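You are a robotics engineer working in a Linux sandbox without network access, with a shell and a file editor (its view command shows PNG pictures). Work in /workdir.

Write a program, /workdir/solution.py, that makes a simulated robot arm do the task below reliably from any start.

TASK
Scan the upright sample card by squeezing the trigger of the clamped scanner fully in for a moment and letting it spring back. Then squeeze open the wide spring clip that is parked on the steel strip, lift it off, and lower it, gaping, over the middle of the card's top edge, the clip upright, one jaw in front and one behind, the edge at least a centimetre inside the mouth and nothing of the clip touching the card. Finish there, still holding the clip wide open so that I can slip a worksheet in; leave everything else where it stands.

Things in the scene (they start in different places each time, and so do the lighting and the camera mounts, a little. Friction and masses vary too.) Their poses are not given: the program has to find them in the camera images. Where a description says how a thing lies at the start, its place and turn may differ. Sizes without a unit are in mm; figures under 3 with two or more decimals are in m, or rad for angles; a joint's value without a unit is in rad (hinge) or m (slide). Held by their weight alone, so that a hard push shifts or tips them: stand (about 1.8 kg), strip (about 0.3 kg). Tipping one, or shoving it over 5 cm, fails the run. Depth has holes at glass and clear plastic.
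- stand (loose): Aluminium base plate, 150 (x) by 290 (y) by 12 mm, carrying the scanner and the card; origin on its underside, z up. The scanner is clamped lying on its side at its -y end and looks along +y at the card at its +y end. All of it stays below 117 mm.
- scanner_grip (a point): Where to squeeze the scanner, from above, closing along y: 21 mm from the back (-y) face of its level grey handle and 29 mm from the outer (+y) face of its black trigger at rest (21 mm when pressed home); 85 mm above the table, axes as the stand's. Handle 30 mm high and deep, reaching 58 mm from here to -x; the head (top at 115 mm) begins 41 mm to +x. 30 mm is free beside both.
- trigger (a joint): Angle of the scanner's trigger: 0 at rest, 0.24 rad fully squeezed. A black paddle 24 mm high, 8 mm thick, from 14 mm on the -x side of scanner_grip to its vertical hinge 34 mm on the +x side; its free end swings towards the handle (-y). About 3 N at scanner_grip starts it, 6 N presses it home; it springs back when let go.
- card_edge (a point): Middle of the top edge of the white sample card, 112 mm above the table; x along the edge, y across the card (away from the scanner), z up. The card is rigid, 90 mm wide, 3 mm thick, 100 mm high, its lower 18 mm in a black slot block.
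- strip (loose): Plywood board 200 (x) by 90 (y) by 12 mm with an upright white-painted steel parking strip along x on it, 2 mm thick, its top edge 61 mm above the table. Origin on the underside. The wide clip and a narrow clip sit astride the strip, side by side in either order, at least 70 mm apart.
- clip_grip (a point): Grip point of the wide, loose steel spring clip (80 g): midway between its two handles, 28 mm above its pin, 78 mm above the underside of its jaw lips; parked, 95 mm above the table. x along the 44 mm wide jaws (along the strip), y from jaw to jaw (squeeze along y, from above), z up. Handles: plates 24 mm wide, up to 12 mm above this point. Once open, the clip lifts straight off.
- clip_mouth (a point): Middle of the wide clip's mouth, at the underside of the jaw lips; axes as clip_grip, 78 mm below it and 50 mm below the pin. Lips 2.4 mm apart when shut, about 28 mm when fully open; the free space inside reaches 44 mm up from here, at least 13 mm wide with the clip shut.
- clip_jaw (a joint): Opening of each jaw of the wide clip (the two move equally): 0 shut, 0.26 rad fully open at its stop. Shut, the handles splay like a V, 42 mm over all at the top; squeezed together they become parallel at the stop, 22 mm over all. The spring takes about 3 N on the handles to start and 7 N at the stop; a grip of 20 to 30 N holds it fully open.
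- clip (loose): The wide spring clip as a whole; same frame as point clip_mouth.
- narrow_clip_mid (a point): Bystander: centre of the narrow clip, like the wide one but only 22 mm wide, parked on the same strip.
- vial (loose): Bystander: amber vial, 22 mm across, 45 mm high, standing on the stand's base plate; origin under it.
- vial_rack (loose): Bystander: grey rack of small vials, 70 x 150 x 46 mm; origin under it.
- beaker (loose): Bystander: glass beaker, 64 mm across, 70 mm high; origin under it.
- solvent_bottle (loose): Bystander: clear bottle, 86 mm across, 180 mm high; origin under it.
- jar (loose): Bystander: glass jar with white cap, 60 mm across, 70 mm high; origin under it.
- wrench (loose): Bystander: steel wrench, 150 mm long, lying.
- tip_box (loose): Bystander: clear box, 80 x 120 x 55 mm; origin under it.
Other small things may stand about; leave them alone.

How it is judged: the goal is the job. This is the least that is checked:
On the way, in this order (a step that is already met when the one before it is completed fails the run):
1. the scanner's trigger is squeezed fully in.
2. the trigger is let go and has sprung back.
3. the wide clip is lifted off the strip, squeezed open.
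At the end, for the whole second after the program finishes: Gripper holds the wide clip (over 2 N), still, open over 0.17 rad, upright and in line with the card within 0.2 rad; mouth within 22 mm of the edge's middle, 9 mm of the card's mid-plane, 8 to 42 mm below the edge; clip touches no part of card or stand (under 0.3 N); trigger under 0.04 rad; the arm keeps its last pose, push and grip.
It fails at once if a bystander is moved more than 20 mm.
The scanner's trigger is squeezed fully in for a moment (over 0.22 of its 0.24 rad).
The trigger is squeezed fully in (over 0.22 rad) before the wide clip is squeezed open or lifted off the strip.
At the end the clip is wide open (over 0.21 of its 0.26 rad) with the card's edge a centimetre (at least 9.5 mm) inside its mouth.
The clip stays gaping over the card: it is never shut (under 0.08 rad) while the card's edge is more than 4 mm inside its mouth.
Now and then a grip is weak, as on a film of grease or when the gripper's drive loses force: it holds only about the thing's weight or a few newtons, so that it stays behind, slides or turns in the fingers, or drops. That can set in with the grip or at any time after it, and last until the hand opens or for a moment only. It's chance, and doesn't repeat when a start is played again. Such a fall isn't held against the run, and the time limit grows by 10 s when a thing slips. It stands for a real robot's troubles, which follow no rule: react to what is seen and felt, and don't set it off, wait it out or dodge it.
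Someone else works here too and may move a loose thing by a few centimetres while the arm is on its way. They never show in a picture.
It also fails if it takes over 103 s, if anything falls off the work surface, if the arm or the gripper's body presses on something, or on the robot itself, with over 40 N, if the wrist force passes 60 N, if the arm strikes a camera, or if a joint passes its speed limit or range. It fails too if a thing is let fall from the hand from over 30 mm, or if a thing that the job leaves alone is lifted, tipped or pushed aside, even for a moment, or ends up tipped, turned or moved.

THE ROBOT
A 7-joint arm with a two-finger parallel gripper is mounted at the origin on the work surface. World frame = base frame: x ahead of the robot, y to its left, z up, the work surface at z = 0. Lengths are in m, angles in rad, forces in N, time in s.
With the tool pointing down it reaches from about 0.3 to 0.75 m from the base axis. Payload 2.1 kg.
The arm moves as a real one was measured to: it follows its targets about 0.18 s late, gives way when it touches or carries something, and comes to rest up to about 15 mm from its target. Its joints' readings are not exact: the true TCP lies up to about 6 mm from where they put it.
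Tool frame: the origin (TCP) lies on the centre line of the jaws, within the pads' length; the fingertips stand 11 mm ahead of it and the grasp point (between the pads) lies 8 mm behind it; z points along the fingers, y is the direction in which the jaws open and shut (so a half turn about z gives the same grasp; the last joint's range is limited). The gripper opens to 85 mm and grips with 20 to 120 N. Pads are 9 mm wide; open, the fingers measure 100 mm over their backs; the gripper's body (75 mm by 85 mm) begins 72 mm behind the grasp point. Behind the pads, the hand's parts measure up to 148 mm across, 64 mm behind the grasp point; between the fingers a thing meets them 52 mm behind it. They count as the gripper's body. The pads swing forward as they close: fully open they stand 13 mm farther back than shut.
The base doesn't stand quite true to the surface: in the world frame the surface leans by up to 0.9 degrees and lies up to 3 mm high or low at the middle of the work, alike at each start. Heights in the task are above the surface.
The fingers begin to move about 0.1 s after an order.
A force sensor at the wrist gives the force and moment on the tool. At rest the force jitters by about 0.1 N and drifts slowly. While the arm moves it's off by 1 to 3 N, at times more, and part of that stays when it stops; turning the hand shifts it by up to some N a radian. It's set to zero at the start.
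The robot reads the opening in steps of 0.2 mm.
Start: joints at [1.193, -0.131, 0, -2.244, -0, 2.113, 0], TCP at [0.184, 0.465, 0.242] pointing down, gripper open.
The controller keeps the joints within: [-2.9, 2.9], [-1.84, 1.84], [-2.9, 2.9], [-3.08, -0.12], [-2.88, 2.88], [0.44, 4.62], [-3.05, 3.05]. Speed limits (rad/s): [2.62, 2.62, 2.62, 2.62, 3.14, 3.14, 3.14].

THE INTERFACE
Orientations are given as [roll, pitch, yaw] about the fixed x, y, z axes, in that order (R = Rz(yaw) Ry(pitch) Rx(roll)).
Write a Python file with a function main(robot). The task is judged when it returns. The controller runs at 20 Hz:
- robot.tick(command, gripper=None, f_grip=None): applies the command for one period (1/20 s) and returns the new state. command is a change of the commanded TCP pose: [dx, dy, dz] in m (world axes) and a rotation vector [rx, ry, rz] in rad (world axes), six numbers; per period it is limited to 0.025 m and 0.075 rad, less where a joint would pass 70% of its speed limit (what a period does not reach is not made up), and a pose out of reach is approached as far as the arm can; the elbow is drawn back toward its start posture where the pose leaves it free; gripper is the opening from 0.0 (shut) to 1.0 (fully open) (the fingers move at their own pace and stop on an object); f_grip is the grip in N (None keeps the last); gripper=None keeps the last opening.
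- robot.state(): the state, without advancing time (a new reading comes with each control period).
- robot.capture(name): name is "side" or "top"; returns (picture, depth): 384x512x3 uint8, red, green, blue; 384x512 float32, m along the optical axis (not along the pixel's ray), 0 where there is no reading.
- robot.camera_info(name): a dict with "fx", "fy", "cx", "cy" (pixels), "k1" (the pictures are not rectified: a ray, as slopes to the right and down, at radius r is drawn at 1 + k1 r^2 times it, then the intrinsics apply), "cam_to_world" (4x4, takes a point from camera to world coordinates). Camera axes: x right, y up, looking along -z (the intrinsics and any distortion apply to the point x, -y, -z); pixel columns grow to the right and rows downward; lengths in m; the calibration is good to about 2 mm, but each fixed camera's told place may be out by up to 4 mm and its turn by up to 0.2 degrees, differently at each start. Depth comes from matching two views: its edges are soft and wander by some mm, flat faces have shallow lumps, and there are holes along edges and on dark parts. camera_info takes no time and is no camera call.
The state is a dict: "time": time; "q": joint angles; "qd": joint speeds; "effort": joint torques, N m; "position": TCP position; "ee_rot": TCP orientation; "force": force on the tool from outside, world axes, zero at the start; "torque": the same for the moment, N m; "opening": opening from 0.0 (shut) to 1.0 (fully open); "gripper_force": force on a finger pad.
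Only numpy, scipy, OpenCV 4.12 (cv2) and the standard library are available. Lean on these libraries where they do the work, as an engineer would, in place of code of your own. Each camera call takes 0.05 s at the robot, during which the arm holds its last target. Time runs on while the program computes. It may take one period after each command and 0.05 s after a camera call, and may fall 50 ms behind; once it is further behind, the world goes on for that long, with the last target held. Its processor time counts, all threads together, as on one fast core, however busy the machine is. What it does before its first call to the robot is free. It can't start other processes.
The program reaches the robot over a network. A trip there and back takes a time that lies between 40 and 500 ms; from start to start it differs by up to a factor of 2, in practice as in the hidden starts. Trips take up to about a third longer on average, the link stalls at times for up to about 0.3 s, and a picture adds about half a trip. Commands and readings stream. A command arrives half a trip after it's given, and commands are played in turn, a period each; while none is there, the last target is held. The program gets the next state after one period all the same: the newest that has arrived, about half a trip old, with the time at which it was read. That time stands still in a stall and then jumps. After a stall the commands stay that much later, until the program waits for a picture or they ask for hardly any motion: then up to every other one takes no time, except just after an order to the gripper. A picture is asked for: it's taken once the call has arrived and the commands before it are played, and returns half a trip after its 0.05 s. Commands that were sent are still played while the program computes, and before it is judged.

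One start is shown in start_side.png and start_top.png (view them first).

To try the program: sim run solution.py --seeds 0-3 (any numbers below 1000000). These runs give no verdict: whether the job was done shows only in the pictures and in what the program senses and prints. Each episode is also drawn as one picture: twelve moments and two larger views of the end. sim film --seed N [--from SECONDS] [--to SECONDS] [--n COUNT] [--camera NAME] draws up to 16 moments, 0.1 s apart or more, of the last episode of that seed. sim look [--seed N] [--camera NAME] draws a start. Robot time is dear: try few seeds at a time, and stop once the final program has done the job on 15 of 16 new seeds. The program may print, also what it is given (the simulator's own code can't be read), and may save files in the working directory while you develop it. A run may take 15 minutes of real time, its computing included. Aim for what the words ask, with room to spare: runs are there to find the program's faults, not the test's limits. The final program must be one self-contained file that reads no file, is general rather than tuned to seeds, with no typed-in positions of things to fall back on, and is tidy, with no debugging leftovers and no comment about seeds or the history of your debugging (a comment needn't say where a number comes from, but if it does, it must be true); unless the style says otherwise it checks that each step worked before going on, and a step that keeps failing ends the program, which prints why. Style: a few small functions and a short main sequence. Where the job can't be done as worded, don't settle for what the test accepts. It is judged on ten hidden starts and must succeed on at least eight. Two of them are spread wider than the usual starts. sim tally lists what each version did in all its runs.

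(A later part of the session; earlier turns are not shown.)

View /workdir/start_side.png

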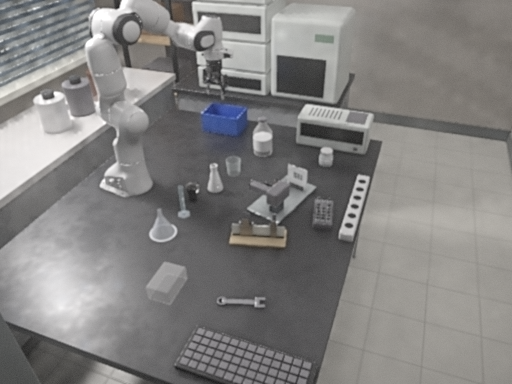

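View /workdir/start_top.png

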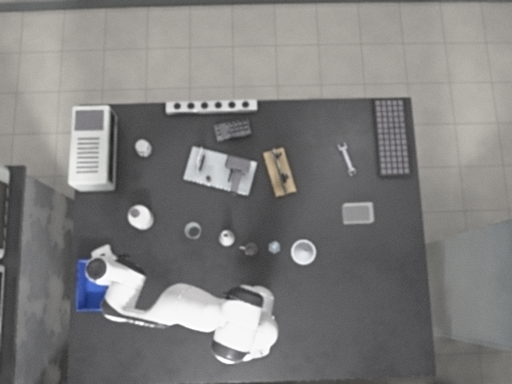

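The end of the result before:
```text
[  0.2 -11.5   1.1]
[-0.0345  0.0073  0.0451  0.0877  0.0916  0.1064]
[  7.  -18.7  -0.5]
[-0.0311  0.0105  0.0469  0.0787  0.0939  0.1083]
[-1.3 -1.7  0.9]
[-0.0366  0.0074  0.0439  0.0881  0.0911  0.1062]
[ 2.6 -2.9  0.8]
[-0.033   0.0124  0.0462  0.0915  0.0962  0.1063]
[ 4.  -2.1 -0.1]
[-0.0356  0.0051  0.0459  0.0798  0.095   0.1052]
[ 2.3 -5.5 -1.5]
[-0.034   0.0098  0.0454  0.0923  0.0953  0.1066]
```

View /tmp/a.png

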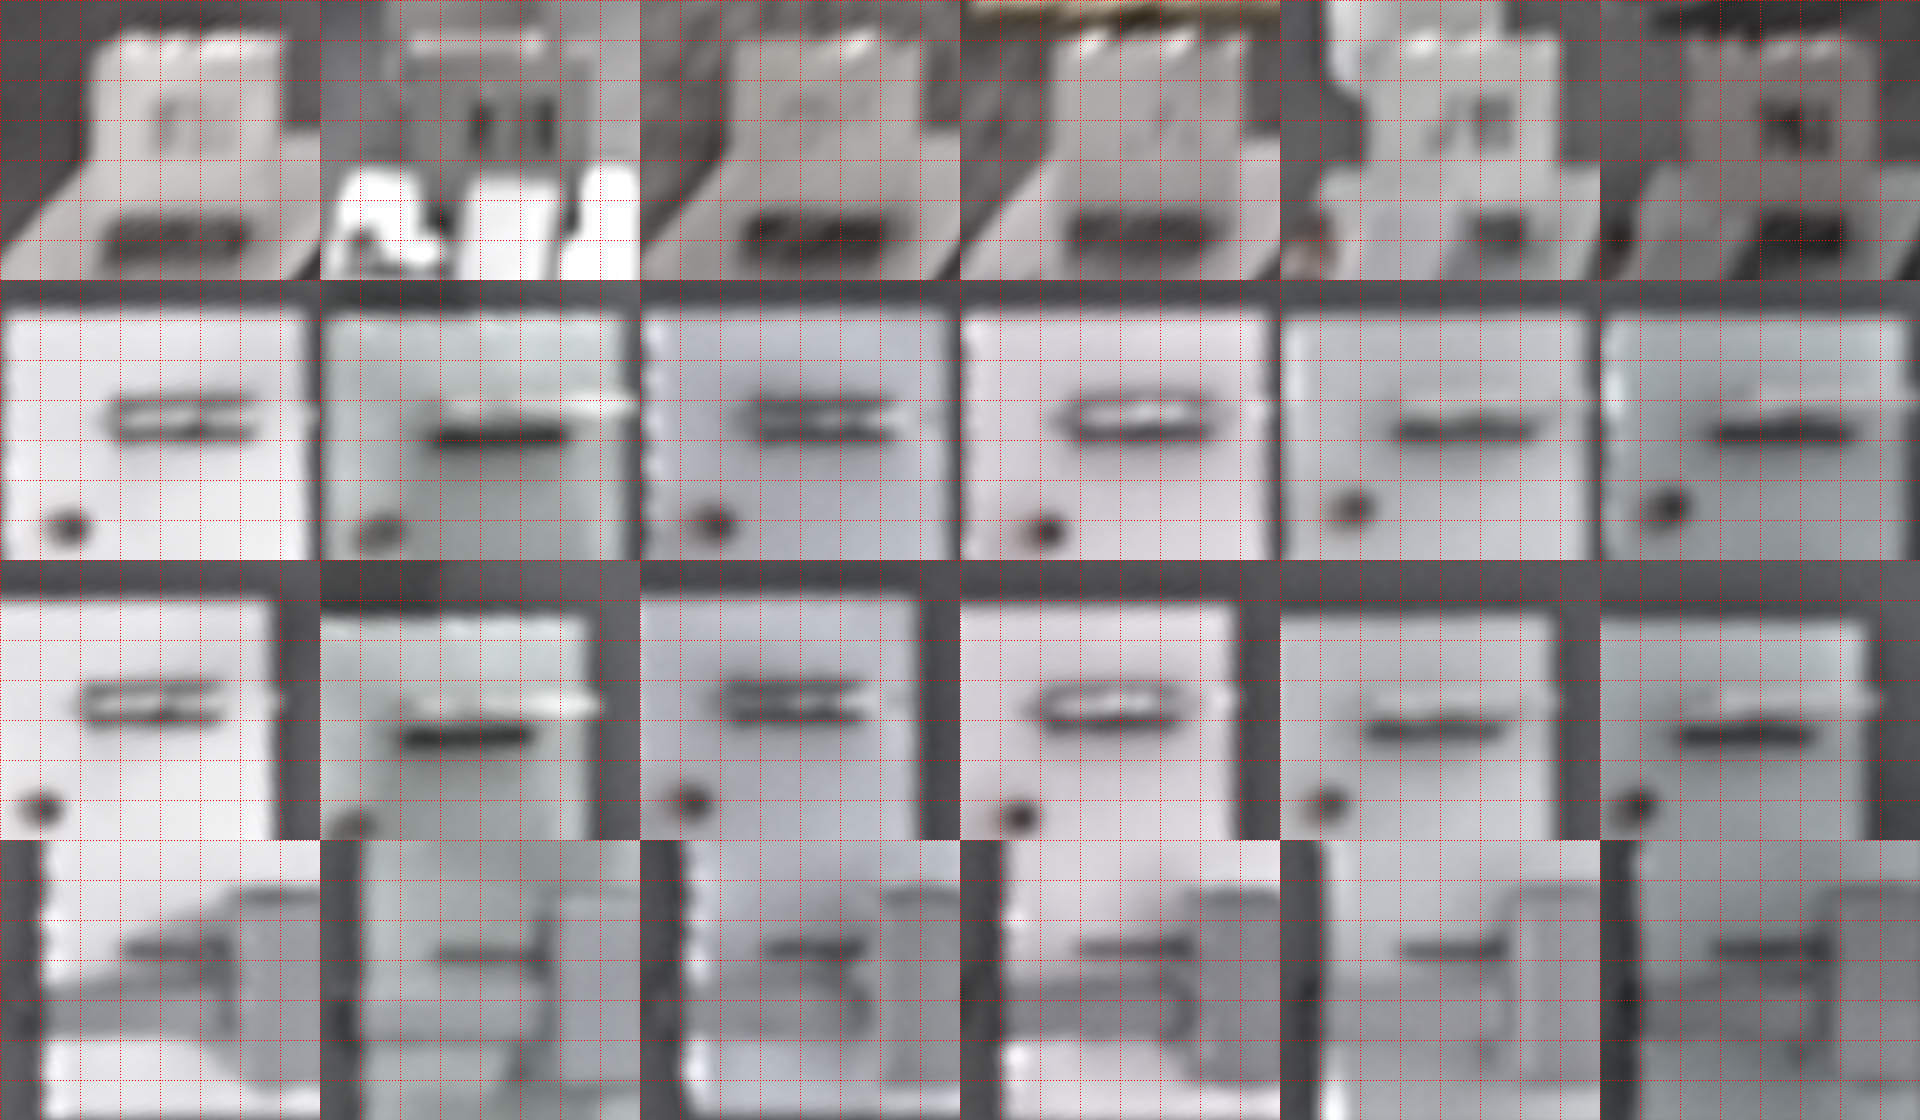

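```bash
cd /workdir; mkdir -p logs; cat > dev/base.py <<'E'
import numpy as np, cv2
from scipy import ndimage, optimize
from scipy.spatial.transform import Rotation

PLATE=(.15,.29); BOARD=(.2,.09)
def place(pose, local):
    local=np.asarray(local,float); c,s=np.cos(pose[2]),np.sin(pose[2])
    return np.stack([pose[0]+c*local[...,0]-s*local[...,1],pose[1]+s*local[...,0]+c*local[...,1],local[...,2]],-1)
E
cat > dev/rec.py <<'E'

import pickle as _pk, os as _os
_main = main
class _Rec:
    def __init__(s, r): s.r=r; s.T=[]; s.C=[]; s.g=None
    def tick(s, c, gripper=None, f_grip=None):
        st=s.r.tick(c, gripper, f_grip)
        if gripper is not None: s.g=gripper
        s.T.append((np.array(c,float), s.g, st)); return st
    def state(s): return s.r.state()
    def camera_info(s,n): return s.r.camera_info(n)
    def capture(s,n):
        c=s.r.capture(n); s.C.append((n,len(s.T),c)); return c
def main(robot):
    r=_Rec(robot)
    try: _main(r)
    finally:
        I={n:robot.camera_info(n) for n in('top','side')}
        C=list(r.C); T=list(r.T)
        k=int(abs(I['top']['cam_to_world'][0][3])*1e6)
        print('log',k,'t_end',robot.state()['time'])
        _pk.dump(dict(info=I,T=T,C=C),open('/workdir/logs/%d.pkl'%k,'wb'))
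E
cat > dev/e1.py <<'E'
import sys; 
E
sed -n '1,/^def load/p' dev/geo.py | head -n -1 > dev/e1.py; sed -n '2,/^if __name/p' dev/per.py | head -n -1 >> dev/e1.py
cat >> dev/e1.py <<'E'
from scipy.spatial.transform import Rotation as Rot
def main(robot):
    v=V(robot.camera_info('top'),[robot.capture('top')]); pl=plane(v)
    p,_,_=find(v,grey(v),(.15,.29),pl); print(p)
    robot.capture('side')
    S=[robot.state()]; n=[0]
    def tick(c=np.zeros(6),g=None,f=None): S[0]=robot.tick(c,g,f); n[0]+=1
    def wait(t):
        for i in range(int(t*20)): tick()
    def rel(d,T):
        N=int(T*20); s=np.diff(.5-.5*np.cos(np.linspace(0,np.pi,N+1)))
        for k in s: tick(np.array(d)*k)
    Rt=Rot.from_euler('xyz',[np.pi,0,p[2]])
    def err(P): return np.r_[P-S[0]['position'],(Rt*Rot.from_euler('xyz',S[0]['ee_rot']).inv()).as_rotvec()]
    def show(l,P): print(l,n[0],round(S[0]['time'],2),(err(P)*1e3).round(1),S[0]['force'].round(2),round(S[0]['opening']*85,1),round(S[0]['gripper_force'],1))
    G=W(p,[-.037,-.0795,.085-.008],pl); H=G+[0,0,.08]
    rel(err(np.r_[H[:2],.26]),3); rel([0,0,H[2]-.26,0,0,0],1); wait(1.2); show('hover',H)
    for i in range(3):
        rel(err(H),.3); wait(1.2); show('corr',H)
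    robot.capture('side');robot.capture('top')
    rel([0,0,-.08,0,0,0],1.5); wait(1.2); show('down',G)
    for i in range(2):
        rel(err(G),.3); wait(1.2); show('corr',G)
    for g in np.linspace(70,36,100): tick(g=g/85,f=25)
    wait(1.2); show('sq',G); robot.capture('side')
    y=np.r_[-np.sin(p[2]),np.cos(p[2]),0,0,0,0]
    for d in (.003,-.003,-.003,.003):
        rel(y*d,.3); wait(1.2); show('y',G)
    tick(g=.8); wait(1.5); show('open',G)
    x=np.r_[np.cos(p[2]),np.sin(p[2]),0,0,0,0]; f0=S[0]['force']
    for i in range(90):
        tick(x*.0005)
        if (S[0]['force']-f0)@x[:3]<-4: break
    show('x',G); wait(1.); show('x',G);robot.capture('side')
    rel(-x*.02,.5); wait(1); show('back',G)
E
cat dev/rec.py >> dev/e1.py; sim run dev/e1.py --seeds 0
```

```text
seed 0: ran (41.82 s)
  peaks (forces smoothed over 0.04 s; joint_speed as a share of its limit): {'wrist_N': 8.04, 'joint_speed': 0.28}
  printed:
    [ 0.48579818 -0.15374886 -0.29762465]
    hover 104 6.36 [ -0.1   2.3  -1.9  15.7 -17.   15. ] [ 4.46 -5.78 -0.43] 84.9 0.0
    corr 134 7.86 [-1.   0.5 -0.5 -1.3 -1.5 -0.4] [ 4.53 -5.83 -0.23] 84.9 0.0
    corr 164 9.34 [-0.3  0.2  0.6 -0.6 -0.7 -0.1] [ 4.52 -5.7  -0.19] 84.9 0.0
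    corr 194 10.86 [-0.4  0.2  0.5 -0.5 -0.6 -0. ] [ 4.56 -5.86  0.  ] 84.9 0.0
    down 248 14.87 [ 1.1 -1.4 -0.9 -1.8  3.4 -1.6] [ 4.11 -5.66 -0.17] 84.9 0.0
    corr 278 16.35 [ 1.2 -1.3 -0.9 -2.6  3.8 -0.9] [ 4.38 -5.67 -0.03] 84.9 0.0
    corr 308 17.87 [ 1.6 -1.6  0.4 -3.9  2.  -0.8] [ 4.32 -6.14 -0.04] 84.9 0.0
    sq 432 24.03 [ 2.6  3.9 -1.  -1.5  7.5  6.7] [ 0.93 -7.63  6.32] 41.6 24.3
    y 462 26.33 [ 2.5  3.8 -1.  -1.5  7.5  6.6] [ 0.55 -8.2   6.56] 41.6 24.6
    y 492 27.83 [ 2.5  3.8 -1.  -1.5  7.5  6.7] [ 0.55 -7.44  6.36] 41.6 24.4
    y 522 29.27 [ 2.6  3.9 -1.  -1.5  7.5  6.2] [ 1.63 -6.26  6.5 ] 41.6 24.1
    y 552 30.83 [ 2.6  3.9 -1.  -1.5  7.5  6.1] [ 1.18 -6.93  6.62] 41.6 24.4
    open 583 32.38 [ 1.3 -1.2  1.3 -4.5  3.7 -4.1] [ 4.31 -5.69 -0.2 ] 68.0 0.0
    x 673 36.87 [-27.6  10.    1.7  -1.5  11.2 -10.2] [ 1.47 -5.05  1.12] 68.0 1.3
    x 693 37.88 [-31.2  11.2   1.8  -4.2   6.5 -11.2] [ 0.5  -4.96  1.66] 68.0 1.8
    back 723 40.09 [-28.    9.6   4.2  -7.2   0.6 -11.2] [ 4.34 -5.46 -0.13] 68.0 0.0
    log 115683 t_end 40.0917
seed 0 drawn, picture: /workdir/pics/film_7_0.png
1 run
```

```bash
cd /workdir; cat > dev/show.py <<'E'
import pickle,sys,numpy as np
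from scipy.spatial.transform import Rotation as Rot
np.set_printoptions(suppress=True,linewidth=200,precision=2,formatter={'float':'{:7.2f}'.format})
d=pickle.load(open('logs/%s.pkl'%sys.argv[1],'rb')); a,b,k=map(int,sys.argv[2:5])
T=d['T']; C=np.cumsum([t[0] for t in T],0); b=min(b,len(T))
y=T[(a+b)//2][2]['ee_rot'][2]; R=Rot.from_euler('z',y).as_matrix()
for i in range(a,b,k):
    s=T[i][2]; print(i,'%.2f'%s['time'],(C[i,:3]-C[a,:3])@R*1e3,(s['position']-T[a][2]['position'])@R*1e3,s['force']@R,s['torque']@R*10,'%.1f %.1f %.1f'%((T[i][1] or 0)*85,s['opening']*85,s['gripper_force']))
E
python3 dev/show.py 115683 0 250 6; echo;  python3 dev/show.py 115683 305 725 4
```

View /workdir/pics/film_7_0.png

```text
0 1.19 [   0.00    0.00    0.00] [   0.00    0.00    0.00] [  -0.10   -0.22   -0.01] [   0.05   -0.03    0.00] 0.0 84.9 0.0
6 1.48 [  14.08  -18.95    0.55] [  -0.00    0.00    0.00] [  -0.07   -0.12   -0.27] [   0.03    0.03    0.05] 0.0 84.9 0.0
12 1.81 [  47.93  -64.51    1.87] [   0.96   -0.08   -0.00] [  -0.41    0.31   -0.40] [  -0.03    0.33    0.00] 0.0 84.9 0.0
18 2.11 [  98.25 -132.23    3.83] [  15.21   -8.47   -2.04] [  -0.56    0.95   -0.10] [   0.59    0.26   -0.06] 0.0 84.9 0.0
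24 2.41 [ 160.11 -215.48    6.24] [  48.73  -46.88   -0.68] [   1.19    0.90   -0.59] [   0.66   -0.04    0.02] 0.0 84.9 0.0
30 2.70 [ 227.45 -306.11    8.87] [ 100.96 -112.15    3.64] [   0.82    1.55   -1.44] [   0.64   -0.56   -0.10] 0.0 84.9 0.0
36 3.00 [ 293.68 -395.25   11.45] [ 165.36 -198.25    7.36] [   2.19   -2.82    0.65] [   0.49   -0.98   -0.13] 0.0 84.9 0.0
42 3.27 [ 352.32 -474.16   13.74] [ 226.58 -284.83   10.28] [   4.44   -0.94    0.70] [   0.15   -1.24   -0.26] 0.0 84.9 0.0
48 3.60 [ 397.63 -535.14   15.51] [ 286.23 -385.46    9.19] [   3.53   -2.15   -2.32] [  -0.69   -1.56   -0.41] 0.0 84.9 0.0
54 3.90 [ 425.17 -572.21   16.58] [ 337.78 -463.88   15.37] [   5.95   -3.74   -1.51] [  -0.81   -1.72   -0.60] 0.0 84.9 0.0
60 4.21 [ 432.54 -582.13   16.24] [ 385.38 -531.37   16.09] [   7.08   -4.07    0.55] [  -0.77   -2.04   -0.63] 0.0 84.9 0.0
66 4.51 [ 432.54 -582.13  -11.02] [ 415.16 -569.56   15.85] [   6.47   -4.35   -0.60] [  -0.88   -2.36   -0.68] 0.0 84.9 0.0
72 4.78 [ 432.54 -582.13  -57.41] [ 425.82 -583.06   14.75] [   5.90   -5.18    0.10] [  -0.99   -2.35   -0.69] 0.0 84.9 0.0
78 5.11 [ 432.54 -582.13  -84.67] [ 432.20 -583.39   -2.18] [   5.03   -4.88   -0.01] [  -0.60   -2.20   -0.60] 0.0 84.9 0.0
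84 5.40 [ 432.54 -582.13  -85.30] [ 433.42 -583.62  -48.71] [   4.90   -3.83   -1.78] [  -0.53   -2.24   -0.65] 0.0 84.9 0.0
90 5.69 [ 432.54 -582.13  -85.30] [ 432.95 -584.12  -81.30] [   6.01   -4.38   -0.25] [  -0.51   -2.28   -0.74] 0.0 84.9 0.0
96 6.00 [ 432.54 -582.13  -85.30] [ 433.51 -584.70  -83.81] [   6.27   -4.07    0.14] [  -0.43   -2.41   -0.59] 0.0 84.9 0.0
102 6.31 [ 432.54 -582.13  -85.30] [ 433.64 -584.74  -83.43] [   5.73   -4.35   -0.50] [  -0.38   -2.34   -0.68] 0.0 84.9 0.0
108 6.59 [ 431.78 -580.08  -87.07] [ 433.73 -584.72  -83.16] [   5.84   -4.10   -0.39] [  -0.44   -2.22   -0.58] 0.0 84.9 0.0
114 6.89 [ 431.73 -579.93  -87.20] [ 433.80 -584.71  -82.92] [   5.97   -4.37    0.11] [  -0.43   -2.26   -0.59] 0.0 84.9 0.0
120 7.21 [ 431.73 -579.93  -87.20] [ 434.27 -582.91  -84.12] [   5.58   -4.21   -0.07] [  -0.60   -2.09   -0.63] 0.0 84.9 0.0
126 7.49 [ 431.73 -579.93  -87.20] [ 433.82 -582.97  -85.00] [   5.94   -4.25   -0.15] [  -0.69   -2.24   -0.64] 0.0 84.9 0.0
132 7.81 [ 431.73 -579.93  -87.20] [ 433.93 -582.67  -84.85] [   6.16   -4.20   -0.39] [  -0.74   -2.24   -0.72] 0.0 84.9 0.0
138 8.11 [ 430.71 -579.79  -87.62] [ 433.92 -582.71  -84.78] [   6.27   -4.11   -0.34] [  -0.69   -2.11   -0.66] 0.0 84.9 0.0
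144 8.35 [ 430.64 -579.78  -87.65] [ 433.90 -582.69  -84.75] [   5.98   -4.26    0.12] [  -0.65   -2.24   -0.69] 0.0 84.9 0.0
150 8.70 [ 430.64 -579.78  -87.65] [ 433.47 -582.68  -85.55] [   6.08   -4.28   -0.19] [  -0.73   -2.08   -0.69] 0.0 84.9 0.0
156 9.01 [ 430.64 -579.78  -87.65] [ 433.21 -582.63  -85.96] [   5.92   -4.13   -0.12] [  -0.69   -2.11   -0.68] 0.0 84.9 0.0
162 9.31 [ 430.64 -579.78  -87.65] [ 433.23 -582.64  -85.91] [   6.01   -4.44   -0.05] [  -0.72   -2.15   -0.75] 0.0 84.9 0.0
168 9.57 [ 430.28 -579.68  -87.08] [ 433.24 -582.63  -85.87] [   5.98   -4.25   -0.20] [  -0.64   -2.17   -0.67] 0.0 84.9 0.0
174 9.89 [ 430.25 -579.68  -87.04] [ 433.24 -582.62  -85.85] [   5.82   -4.53   -0.13] [  -0.73   -2.12   -0.68] 0.0 84.9 0.0
180 10.18 [ 430.25 -579.68  -87.04] [ 433.24 -582.62  -85.83] [   6.01   -4.28   -0.26] [  -0.71   -2.17   -0.70] 0.0 84.9 0.0
186 10.47 [ 430.25 -579.68  -87.04] [ 433.24 -582.59  -85.82] [   6.06   -4.51    0.05] [  -0.72   -2.09   -0.71] 0.0 84.9 0.0
192 10.79 [ 430.25 -579.68  -87.04] [ 433.24 -582.59  -85.81] [   5.88   -4.38   -0.16] [  -0.68   -2.17   -0.69] 0.0 84.9 0.0
198 12.40 [ 430.25 -579.68  -92.39] [ 433.22 -582.61  -85.79] [   5.85   -4.22    0.09] [  -0.73   -2.11   -0.66] 0.0 84.9 0.0
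204 12.72 [ 430.25 -579.68 -110.77] [ 433.22 -582.60  -85.82] [   5.83   -4.19   -0.28] [  -0.66   -2.16   -0.65] 0.0 84.9 0.0
210 13.02 [ 430.25 -579.68 -135.35] [ 432.09 -582.18  -89.33] [   6.54   -4.65    0.08] [  -0.65   -2.16   -0.74] 0.0 84.9 0.0
216 13.32 [ 430.25 -579.68 -156.76] [ 430.79 -581.66 -106.55] [   6.18   -4.71    0.12] [  -0.67   -1.95   -0.72] 0.0 84.9 0.0
222 13.62 [ 430.25 -579.68 -166.82] [ 430.79 -581.53 -129.77] [   5.41   -4.01   -0.80] [  -0.82   -2.08   -0.74] 0.0 84.9 0.0
228 13.89 [ 430.25 -579.68 -167.04] [ 430.79 -581.42 -150.29] [   5.72   -4.32   -0.43] [  -0.70   -1.97   -0.68] 0.0 84.9 0.0
234 14.21 [ 430.25 -579.68 -167.04] [ 431.14 -581.52 -163.51] [   6.05   -4.23    0.00] [  -0.69   -2.06   -0.70] 0.0 84.9 0.0
240 14.51 [ 430.25 -579.68 -167.04] [ 431.36 -581.56 -164.34] [   5.74   -4.09    0.20] [  -0.69   -1.99   -0.73] 0.0 84.9 0.0
246 14.82 [ 430.25 -579.68 -167.04] [ 431.39 -581.51 -164.34] [   5.72   -4.41   -0.11] [  -0.73   -2.02   -0.68] 0.0 84.9 0.0

305 17.77 [   0.00    0.00    0.00] [   0.00    0.00    0.00] [   5.74   -4.51   -0.17] [  -0.91   -2.07   -0.74] 0.0 84.9 0.0
309 17.94 [   0.00    0.00    0.00] [   0.00    0.01    0.00] [   5.85   -4.49   -0.13] [  -0.81   -2.14   -0.64] 69.7 84.9 0.0
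313 18.17 [   0.00    0.00    0.00] [   0.00    0.02   -0.00] [   5.84   -4.12   -0.06] [  -0.77   -2.12   -0.71] 68.3 84.9 0.0
317 18.37 [   0.00    0.00    0.00] [   0.01    0.02    0.00] [   5.81   -4.48   -0.09] [  -0.77   -2.11   -0.74] 66.9 84.9 0.0
321 18.55 [   0.00    0.00    0.00] [   0.02    0.03   -0.01] [   5.97   -4.26   -0.11] [  -0.86   -2.06   -0.63] 65.5 69.2 0.0
325 18.74 [   0.00    0.00    0.00] [   0.02    0.04   -0.01] [   5.90   -4.48   -0.05] [  -0.80   -2.11   -0.72] 64.2 68.0 0.0
329 18.97 [   0.00    0.00    0.00] [   0.02    0.04   -0.01] [   5.57   -4.24   -0.11] [  -0.72   -2.18   -0.70] 62.8 66.3 0.0
333 19.13 [   0.00    0.00    0.00] [   0.03    0.05   -0.01] [   6.10   -4.31   -0.10] [  -0.79   -2.08   -0.72] 61.4 65.3 0.0
337 19.37 [   0.00    0.00    0.00] [   0.03    0.05   -0.00] [   5.75   -4.49   -0.11] [  -0.78   -2.11   -0.67] 60.0 63.6 0.0
341 19.54 [   0.00    0.00    0.00] [   0.03    0.06   -0.01] [   5.95   -4.58   -0.02] [  -0.76   -2.08   -0.66] 58.7 62.4 0.0
345 19.77 [   0.00    0.00    0.00] [   0.03    0.07   -0.01] [   6.06   -4.28   -0.10] [  -0.75   -2.29   -0.71] 57.3 60.7 0.0
349 19.96 [   0.00    0.00    0.00] [   0.03    0.07   -0.01] [   5.93   -4.26    0.03] [  -0.71   -2.09   -0.69] 55.9 59.5 0.0
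353 20.11 [   0.00    0.00    0.00] [   0.03    0.07   -0.01] [   6.21   -4.45   -0.09] [  -0.83   -2.09   -0.68] 54.5 58.5 0.0
357 20.35 [   0.00    0.00    0.00] [   0.03    0.08   -0.01] [   5.96   -4.25   -0.12] [  -0.83   -2.09   -0.74] 53.2 56.8 0.0
361 20.55 [   0.00    0.00    0.00] [   0.05   -0.09   -0.00] [   5.86   -4.76   -0.12] [  -1.64   -2.28   -0.68] 51.8 55.4 0.2
365 20.77 [   0.00    0.00    0.00] [   0.09   -0.79    0.02] [   5.37   -5.27    0.96] [  -4.40   -1.13   -0.77] 50.4 53.9 0.6
369 20.97 [   0.00    0.00    0.00] [   0.15   -1.45    0.05] [   5.58   -5.79    0.94] [  -5.50   -0.79   -0.78] 49.1 52.5 0.8
373 21.14 [   0.00    0.00    0.00] [   0.19   -2.03    0.08] [   5.61   -4.88    0.83] [  -2.53   -2.06   -0.70] 47.7 51.5 0.3
377 21.32 [   0.00    0.00    0.00] [   0.24   -2.63    0.11] [   5.29   -6.03    1.27] [  -6.13    0.18   -0.86] 46.3 50.1 0.9
381 21.54 [   0.00    0.00    0.00] [   0.23   -3.22    0.23] [   3.59   -5.13    4.97] [  -4.07    3.61    0.44] 44.9 48.9 4.0
385 21.75 [   0.00    0.00    0.00] [   0.26   -3.82    0.47] [   2.66   -6.32    6.86] [ -10.79    5.17    0.85] 43.6 47.4 6.3
389 21.93 [   0.00    0.00    0.00] [   0.31   -4.22    0.67] [   4.59   -5.81    5.04] [  -6.36    1.43    0.84] 42.2 46.2 6.0
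393 22.15 [   0.00    0.00    0.00] [   0.44   -4.59    0.87] [   3.17   -7.57    6.79] [ -13.22    4.05    0.45] 40.8 44.5 8.1
397 22.37 [   0.00    0.00    0.00] [   0.58   -5.04    1.11] [   3.90   -6.86    4.73] [ -11.19    2.75    0.00] 39.4 43.1 8.5
401 22.54 [   0.00    0.00    0.00] [   0.64   -5.32    1.22] [   4.14   -6.65    5.55] [  -8.50    3.40   -0.19] 38.1 42.3 10.7
405 22.76 [   0.00    0.00    0.00] [   0.69   -5.42    1.34] [   2.12   -7.60    8.24] [ -13.15    7.38    0.10] 36.7 41.8 21.8
409 22.96 [   0.00    0.00    0.00] [   0.70   -5.47    1.38] [   2.76   -6.49    6.38] [  -9.72    6.11    0.46] 36.0 41.6 24.3
413 23.17 [   0.00    0.00    0.00] [   0.70   -5.47    1.38] [   3.19   -6.66    6.37] [  -9.78    5.93    0.33] 36.0 41.6 24.3
417 23.36 [   0.00    0.00    0.00] [   0.70   -5.47    1.38] [   3.23   -6.70    6.53] [  -9.73    5.97    0.30] 36.0 41.6 24.3
421 23.56 [   0.00    0.00    0.00] [   0.70   -5.47    1.38] [   3.21   -6.74    6.50] [  -9.64    6.03    0.31] 36.0 41.6 24.3
425 23.71 [   0.00    0.00    0.00] [   0.70   -5.47    1.38] [   3.10   -6.66    6.21] [  -9.76    5.99    0.34] 36.0 41.6 24.3
429 23.95 [   0.00    0.00    0.00] [   0.70   -5.47    1.38] [   3.30   -6.64    6.38] [  -9.73    6.07    0.33] 36.0 41.6 24.3
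433 24.93 [  -0.00    0.75    0.00] [   0.70   -5.47    1.38] [   3.02   -6.59    6.41] [  -9.80    5.99    0.30] 36.0 41.6 24.3
437 25.13 [  -0.02    3.00    0.00] [   0.70   -5.47    1.38] [   3.14   -6.57    6.36] [  -9.78    6.01    0.31] 36.0 41.6 24.3
441 25.33 [  -0.02    3.00    0.00] [   0.70   -5.47    1.38] [   3.11   -6.59    6.27] [  -9.77    6.09    0.32] 36.0 41.6 24.3
445 25.53 [  -0.02    3.00    0.00] [   0.71   -5.44    1.38] [   2.75   -7.32    6.70] [ -11.58    6.47    0.22] 36.0 41.6 24.5
449 25.73 [  -0.02    3.00    0.00] [   0.71   -5.43    1.38] [   2.92   -7.78    6.81] [ -12.37    6.68    0.26] 36.0 41.6 24.6
453 25.93 [  -0.02    3.00    0.00] [   0.71   -5.43    1.38] [   3.11   -7.87    6.64] [ -12.42    6.66    0.17] 36.0 41.6 24.6
457 26.12 [  -0.02    3.00    0.00] [   0.71   -5.43    1.38] [   2.74   -7.73    6.54] [ -12.44    6.61    0.25] 36.0 41.6 24.6
461 26.33 [  -0.02    3.00    0.00] [   0.71   -5.43    1.38] [   2.97   -7.66    6.56] [ -12.37    6.65    0.18] 36.0 41.6 24.6
465 26.53 [  -0.00    0.75    0.00] [   0.71   -5.43    1.38] [   2.98   -7.70    6.63] [ -12.46    6.68    0.19] 36.0 41.6 24.6
469 26.73 [   0.00    0.00    0.00] [   0.71   -5.43    1.38] [   2.99   -7.55    6.67] [ -12.30    6.68    0.31] 36.0 41.6 24.6
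473 26.92 [   0.00    0.00    0.00] [   0.71   -5.43    1.38] [   2.91   -7.71    6.50] [ -12.37    6.63    0.25] 36.0 41.6 24.6
477 27.11 [   0.00    0.00    0.00] [   0.70   -5.46    1.38] [   3.03   -6.96    6.51] [ -10.75    6.28    0.29] 36.0 41.6 24.4
481 27.29 [   0.00    0.00    0.00] [   0.70   -5.46    1.38] [   3.06   -6.98    6.52] [ -10.46    6.26    0.35] 36.0 41.6 24.4
485 27.51 [   0.00    0.00    0.00] [   0.70   -5.46    1.38] [   3.20   -6.60    6.61] [ -10.64    6.27    0.34] 36.0 41.6 24.4
489 27.73 [   0.00    0.00    0.00] [   0.70   -5.46    1.38] [   3.00   -6.95    6.41] [ -10.47    6.23    0.21] 36.0 41.6 24.4
493 27.93 [   0.00   -0.75    0.00] [   0.70   -5.46    1.38] [   2.88   -7.15    6.70] [ -10.57    6.17    0.37] 36.0 41.6 24.4
497 28.09 [   0.02   -3.00    0.00] [   0.70   -5.46    1.38] [   3.02   -6.91    6.27] [ -10.52    6.19    0.30] 36.0 41.6 24.4
501 28.32 [   0.02   -3.00    0.00] [   0.70   -5.46    1.38] [   2.85   -6.77    6.33] [ -10.35    6.22    0.32] 36.0 41.6 24.3
505 28.42 [   0.02   -3.00    0.00] [   0.70   -5.48    1.38] [   2.82   -6.47    6.69] [  -9.34    5.95    0.34] 36.0 41.6 24.3
509 28.72 [   0.02   -3.00    0.00] [   0.69   -5.53    1.38] [   3.35   -5.44    6.69] [  -6.20    5.51    0.03] 36.0 41.6 24.1
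513 28.92 [   0.02   -3.00    0.00] [   0.69   -5.53    1.38] [   3.27   -5.70    6.38] [  -6.20    5.53    0.03] 36.0 41.6 24.1
517 29.13 [   0.02   -3.00    0.00] [   0.69   -5.54    1.38] [   3.12   -5.56    6.65] [  -6.03    5.61    0.00] 36.0 41.6 24.1
521 29.27 [   0.02   -3.00    0.00] [   0.69   -5.54    1.38] [   3.43   -5.48    6.50] [  -6.00    5.58   -0.03] 36.0 41.6 24.1
525 29.52 [   0.00   -0.75    0.00] [   0.69   -5.54    1.38] [   3.38   -5.28    6.40] [  -5.96    5.62   -0.05] 36.0 41.6 24.1
529 29.69 [   0.00    0.00    0.00] [   0.69   -5.54    1.38] [   3.42   -5.41    6.54] [  -5.93    5.50   -0.05] 36.0 41.6 24.1
533 29.93 [   0.00    0.00    0.00] [   0.69   -5.53    1.38] [   3.36   -5.48    6.59] [  -6.48    5.61   -0.06] 36.0 41.6 24.2
537 30.12 [   0.00    0.00    0.00] [   0.70   -5.49    1.38] [   3.21   -6.33    6.51] [  -8.75    6.33   -0.05] 36.0 41.6 24.4
541 30.32 [   0.00    0.00    0.00] [   0.70   -5.49    1.38] [   2.99   -6.46    6.45] [  -8.75    6.30   -0.07] 36.0 41.6 24.4
545 30.53 [   0.00    0.00    0.00] [   0.70   -5.49    1.38] [   3.14   -6.32    6.91] [  -8.71    6.29   -0.07] 36.0 41.6 24.4
549 30.72 [   0.00    0.00    0.00] [   0.70   -5.49    1.38] [   2.88   -6.21    6.68] [  -8.76    6.31   -0.09] 36.0 41.6 24.4
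553 30.93 [   0.00    0.00    0.00] [   0.70   -5.49    1.38] [   3.21   -6.33    6.59] [  -8.71    6.31   -0.06] 68.0 41.6 24.4
557 31.10 [   0.00    0.00    0.00] [   0.70   -5.49    1.38] [   3.00   -6.27    6.97] [  -8.67    6.28   -0.11] 68.0 41.6 24.4
561 31.33 [   0.00    0.00    0.00] [   0.70   -5.49    1.38] [   3.12   -6.16    6.82] [  -8.75    6.29   -0.10] 68.0 41.6 24.4
565 31.51 [   0.00    0.00    0.00] [   0.40   -0.76   -0.74] [   5.52   -3.68    0.48] [  -0.38   -2.15   -0.77] 68.0 63.6 0.0
569 31.72 [   0.00    0.00    0.00] [   0.39   -0.26   -0.91] [   5.74   -3.98   -0.11] [  -0.69   -2.07   -0.71] 68.0 68.0 0.0
573 31.82 [   0.00    0.00    0.00] [   0.39   -0.26   -0.91] [   6.01   -4.05    0.32] [  -0.69   -2.02   -0.61] 68.0 68.0 0.0
577 32.13 [   0.00    0.00    0.00] [   0.39   -0.26   -0.91] [   5.74   -4.19    0.12] [  -0.82   -2.07   -0.74] 68.0 68.0 0.0
581 32.33 [   0.00    0.00    0.00] [   0.39   -0.26   -0.91] [   5.79   -4.12    0.20] [  -0.61   -2.05   -0.66] 68.0 68.0 0.0
585 32.51 [   1.50    0.01    0.00] [   0.39   -0.26   -0.91] [   5.79   -4.04    0.08] [  -0.69   -2.04   -0.67] 68.0 68.0 0.0
589 32.73 [   3.50    0.02    0.00] [   0.39   -0.26   -0.91] [   5.77   -4.40    0.03] [  -0.65   -2.08   -0.72] 68.0 68.0 0.0
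593 32.92 [   5.50    0.03    0.00] [   0.39   -0.26   -0.91] [   5.86   -4.31    0.05] [  -0.69   -2.03   -0.71] 68.0 68.0 0.0
597 33.13 [   7.50    0.05    0.00] [   0.39   -0.26   -0.91] [   5.96   -4.05    0.02] [  -0.67   -2.03   -0.76] 68.0 68.0 0.0
601 33.31 [   9.50    0.06    0.00] [   0.39   -0.26   -0.91] [   5.85   -4.08    0.07] [  -0.69   -2.02   -0.65] 68.0 68.0 0.0
605 33.51 [  11.50    0.07    0.00] [   0.70   -0.31   -0.77] [   5.45   -4.02    0.33] [  -0.76   -1.93   -0.68] 68.0 68.0 0.0
609 33.73 [  13.50    0.08    0.00] [   2.58   -0.63   -0.41] [   5.50   -4.05    0.21] [  -0.79   -1.97   -0.66] 68.0 68.0 0.0
613 33.92 [  15.50    0.10    0.00] [   4.66   -0.82   -0.48] [   5.94   -4.52    0.49] [  -0.75   -1.99   -0.69] 68.0 68.0 0.0
617 34.13 [  17.50    0.11    0.00] [   7.07   -0.95   -0.65] [   5.74   -4.46    0.01] [  -0.71   -1.99   -0.64] 68.0 68.0 0.0
621 34.32 [  19.50    0.12    0.00] [   9.12   -1.07   -0.73] [   5.97   -4.32   -0.59] [  -0.79   -2.05   -0.65] 68.0 68.0 0.0
625 34.51 [  21.50    0.13    0.00] [  11.26   -1.20   -0.79] [   5.93   -4.24    0.35] [  -0.67   -2.05   -0.71] 68.0 68.0 0.0
629 34.68 [  23.50    0.15    0.00] [  13.22   -1.32   -0.85] [   5.93   -4.25    0.38] [  -0.55   -1.90   -0.63] 68.0 68.0 0.0
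633 34.92 [  25.50    0.16    0.00] [  15.82   -1.47   -0.94] [   5.66   -3.89   -0.13] [  -0.65   -1.99   -0.77] 68.0 68.0 0.0
637 35.08 [  27.50    0.17    0.00] [  17.56   -1.58   -1.01] [   6.07   -4.21   -0.09] [  -0.72   -1.93   -0.73] 68.0 68.0 0.0
641 35.33 [  29.50    0.18    0.00] [  20.41   -1.74   -1.10] [   5.63   -4.26    0.19] [  -0.70   -1.86   -0.68] 68.0 68.0 0.0
645 35.50 [  31.50    0.19    0.00] [  22.27   -1.85   -1.16] [   5.83   -4.47    0.37] [  -0.76   -1.92   -0.65] 68.0 68.0 0.0
649 35.73 [  33.50    0.21    0.00] [  24.90   -2.00   -1.26] [   5.74   -4.13    0.37] [  -0.58   -1.88   -0.75] 68.0 68.0 0.0
653 35.91 [  35.50    0.22    0.00] [  26.87   -2.12   -1.33] [   5.79   -4.52    0.05] [  -0.70   -1.85   -0.76] 68.0 68.0 0.0
657 36.11 [  37.50    0.23    0.00] [  29.03   -2.23   -1.41] [   5.69   -4.19    0.33] [  -0.65   -1.84   -0.73] 68.0 68.0 0.0
661 36.33 [  39.50    0.24    0.00] [  31.12   -2.31   -1.42] [   4.77   -4.17    0.57] [  -0.79    1.65   -1.19] 68.0 68.0 0.7
665 36.52 [  41.50    0.26    0.00] [  31.07   -2.28   -1.40] [   4.42   -4.43    0.70] [  -1.74    2.52   -1.32] 68.0 68.0 0.8
669 36.73 [  43.50    0.27    0.00] [  31.08   -2.27   -1.31] [   2.83   -4.35    1.16] [  -2.42    5.11   -1.65] 68.0 68.0 1.3
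673 36.92 [  45.00    0.28    0.00] [  31.67   -2.34   -1.28] [   3.39   -3.53    1.25] [  -0.37    4.84   -1.50] 68.0 68.0 1.3
677 37.12 [  45.00    0.28    0.00] [  33.31   -2.40   -1.30] [   2.65   -4.10    1.68] [  -0.92    6.58   -0.52] 68.0 68.0 1.7
681 37.33 [  45.00    0.28    0.00] [  33.76   -2.40   -1.31] [   2.11   -4.33    1.80] [  -0.84    7.83    0.67] 68.0 68.0 1.9
685 37.52 [  45.00    0.28    0.00] [  34.72   -2.37   -1.34] [   2.34   -4.68    1.65] [  -0.50    7.56    0.81] 68.0 68.0 1.8
689 37.73 [  45.00    0.28    0.00] [  35.15   -2.36   -1.35] [   2.39   -4.58    1.73] [  -0.55    7.53    0.79] 68.0 68.0 1.8
693 38.63 [  44.51    0.28    0.00] [  35.15   -2.36   -1.35] [   2.14   -4.37    1.78] [  -0.43    7.62    0.90] 68.0 68.0 1.8
697 38.78 [  35.00    0.22    0.00] [  35.15   -2.36   -1.35] [   2.39   -4.55    1.84] [  -0.56    7.54    0.94] 68.0 68.0 1.8
701 39.04 [  25.49    0.16    0.00] [  35.15   -2.36   -1.35] [   2.28   -4.30    1.51] [  -0.52    7.54    0.90] 68.0 68.0 1.8
705 39.23 [  25.00    0.15    0.00] [  35.13   -2.36   -1.35] [   2.25   -4.52    1.80] [  -0.71    6.98    0.73] 68.0 68.0 1.7
709 39.42 [  25.00    0.15    0.00] [  34.95   -2.33   -1.46] [   4.32   -4.72    1.96] [  -1.04    1.94   -0.05] 68.0 68.0 0.8
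713 39.62 [  25.00    0.15    0.00] [  33.08   -2.02   -2.75] [   6.44   -3.65    0.63] [  -0.71   -2.04   -0.71] 68.0 68.0 0.0
717 39.83 [  25.00    0.15    0.00] [  31.58   -1.77   -3.77] [   6.02   -3.91   -0.03] [  -0.64   -2.01   -0.66] 68.0 68.0 0.0
721 40.02 [  25.00    0.15    0.00] [  31.57   -1.77   -3.78] [   5.89   -4.17    0.12] [  -0.64   -2.14   -0.76] 68.0 68.0 0.0
```

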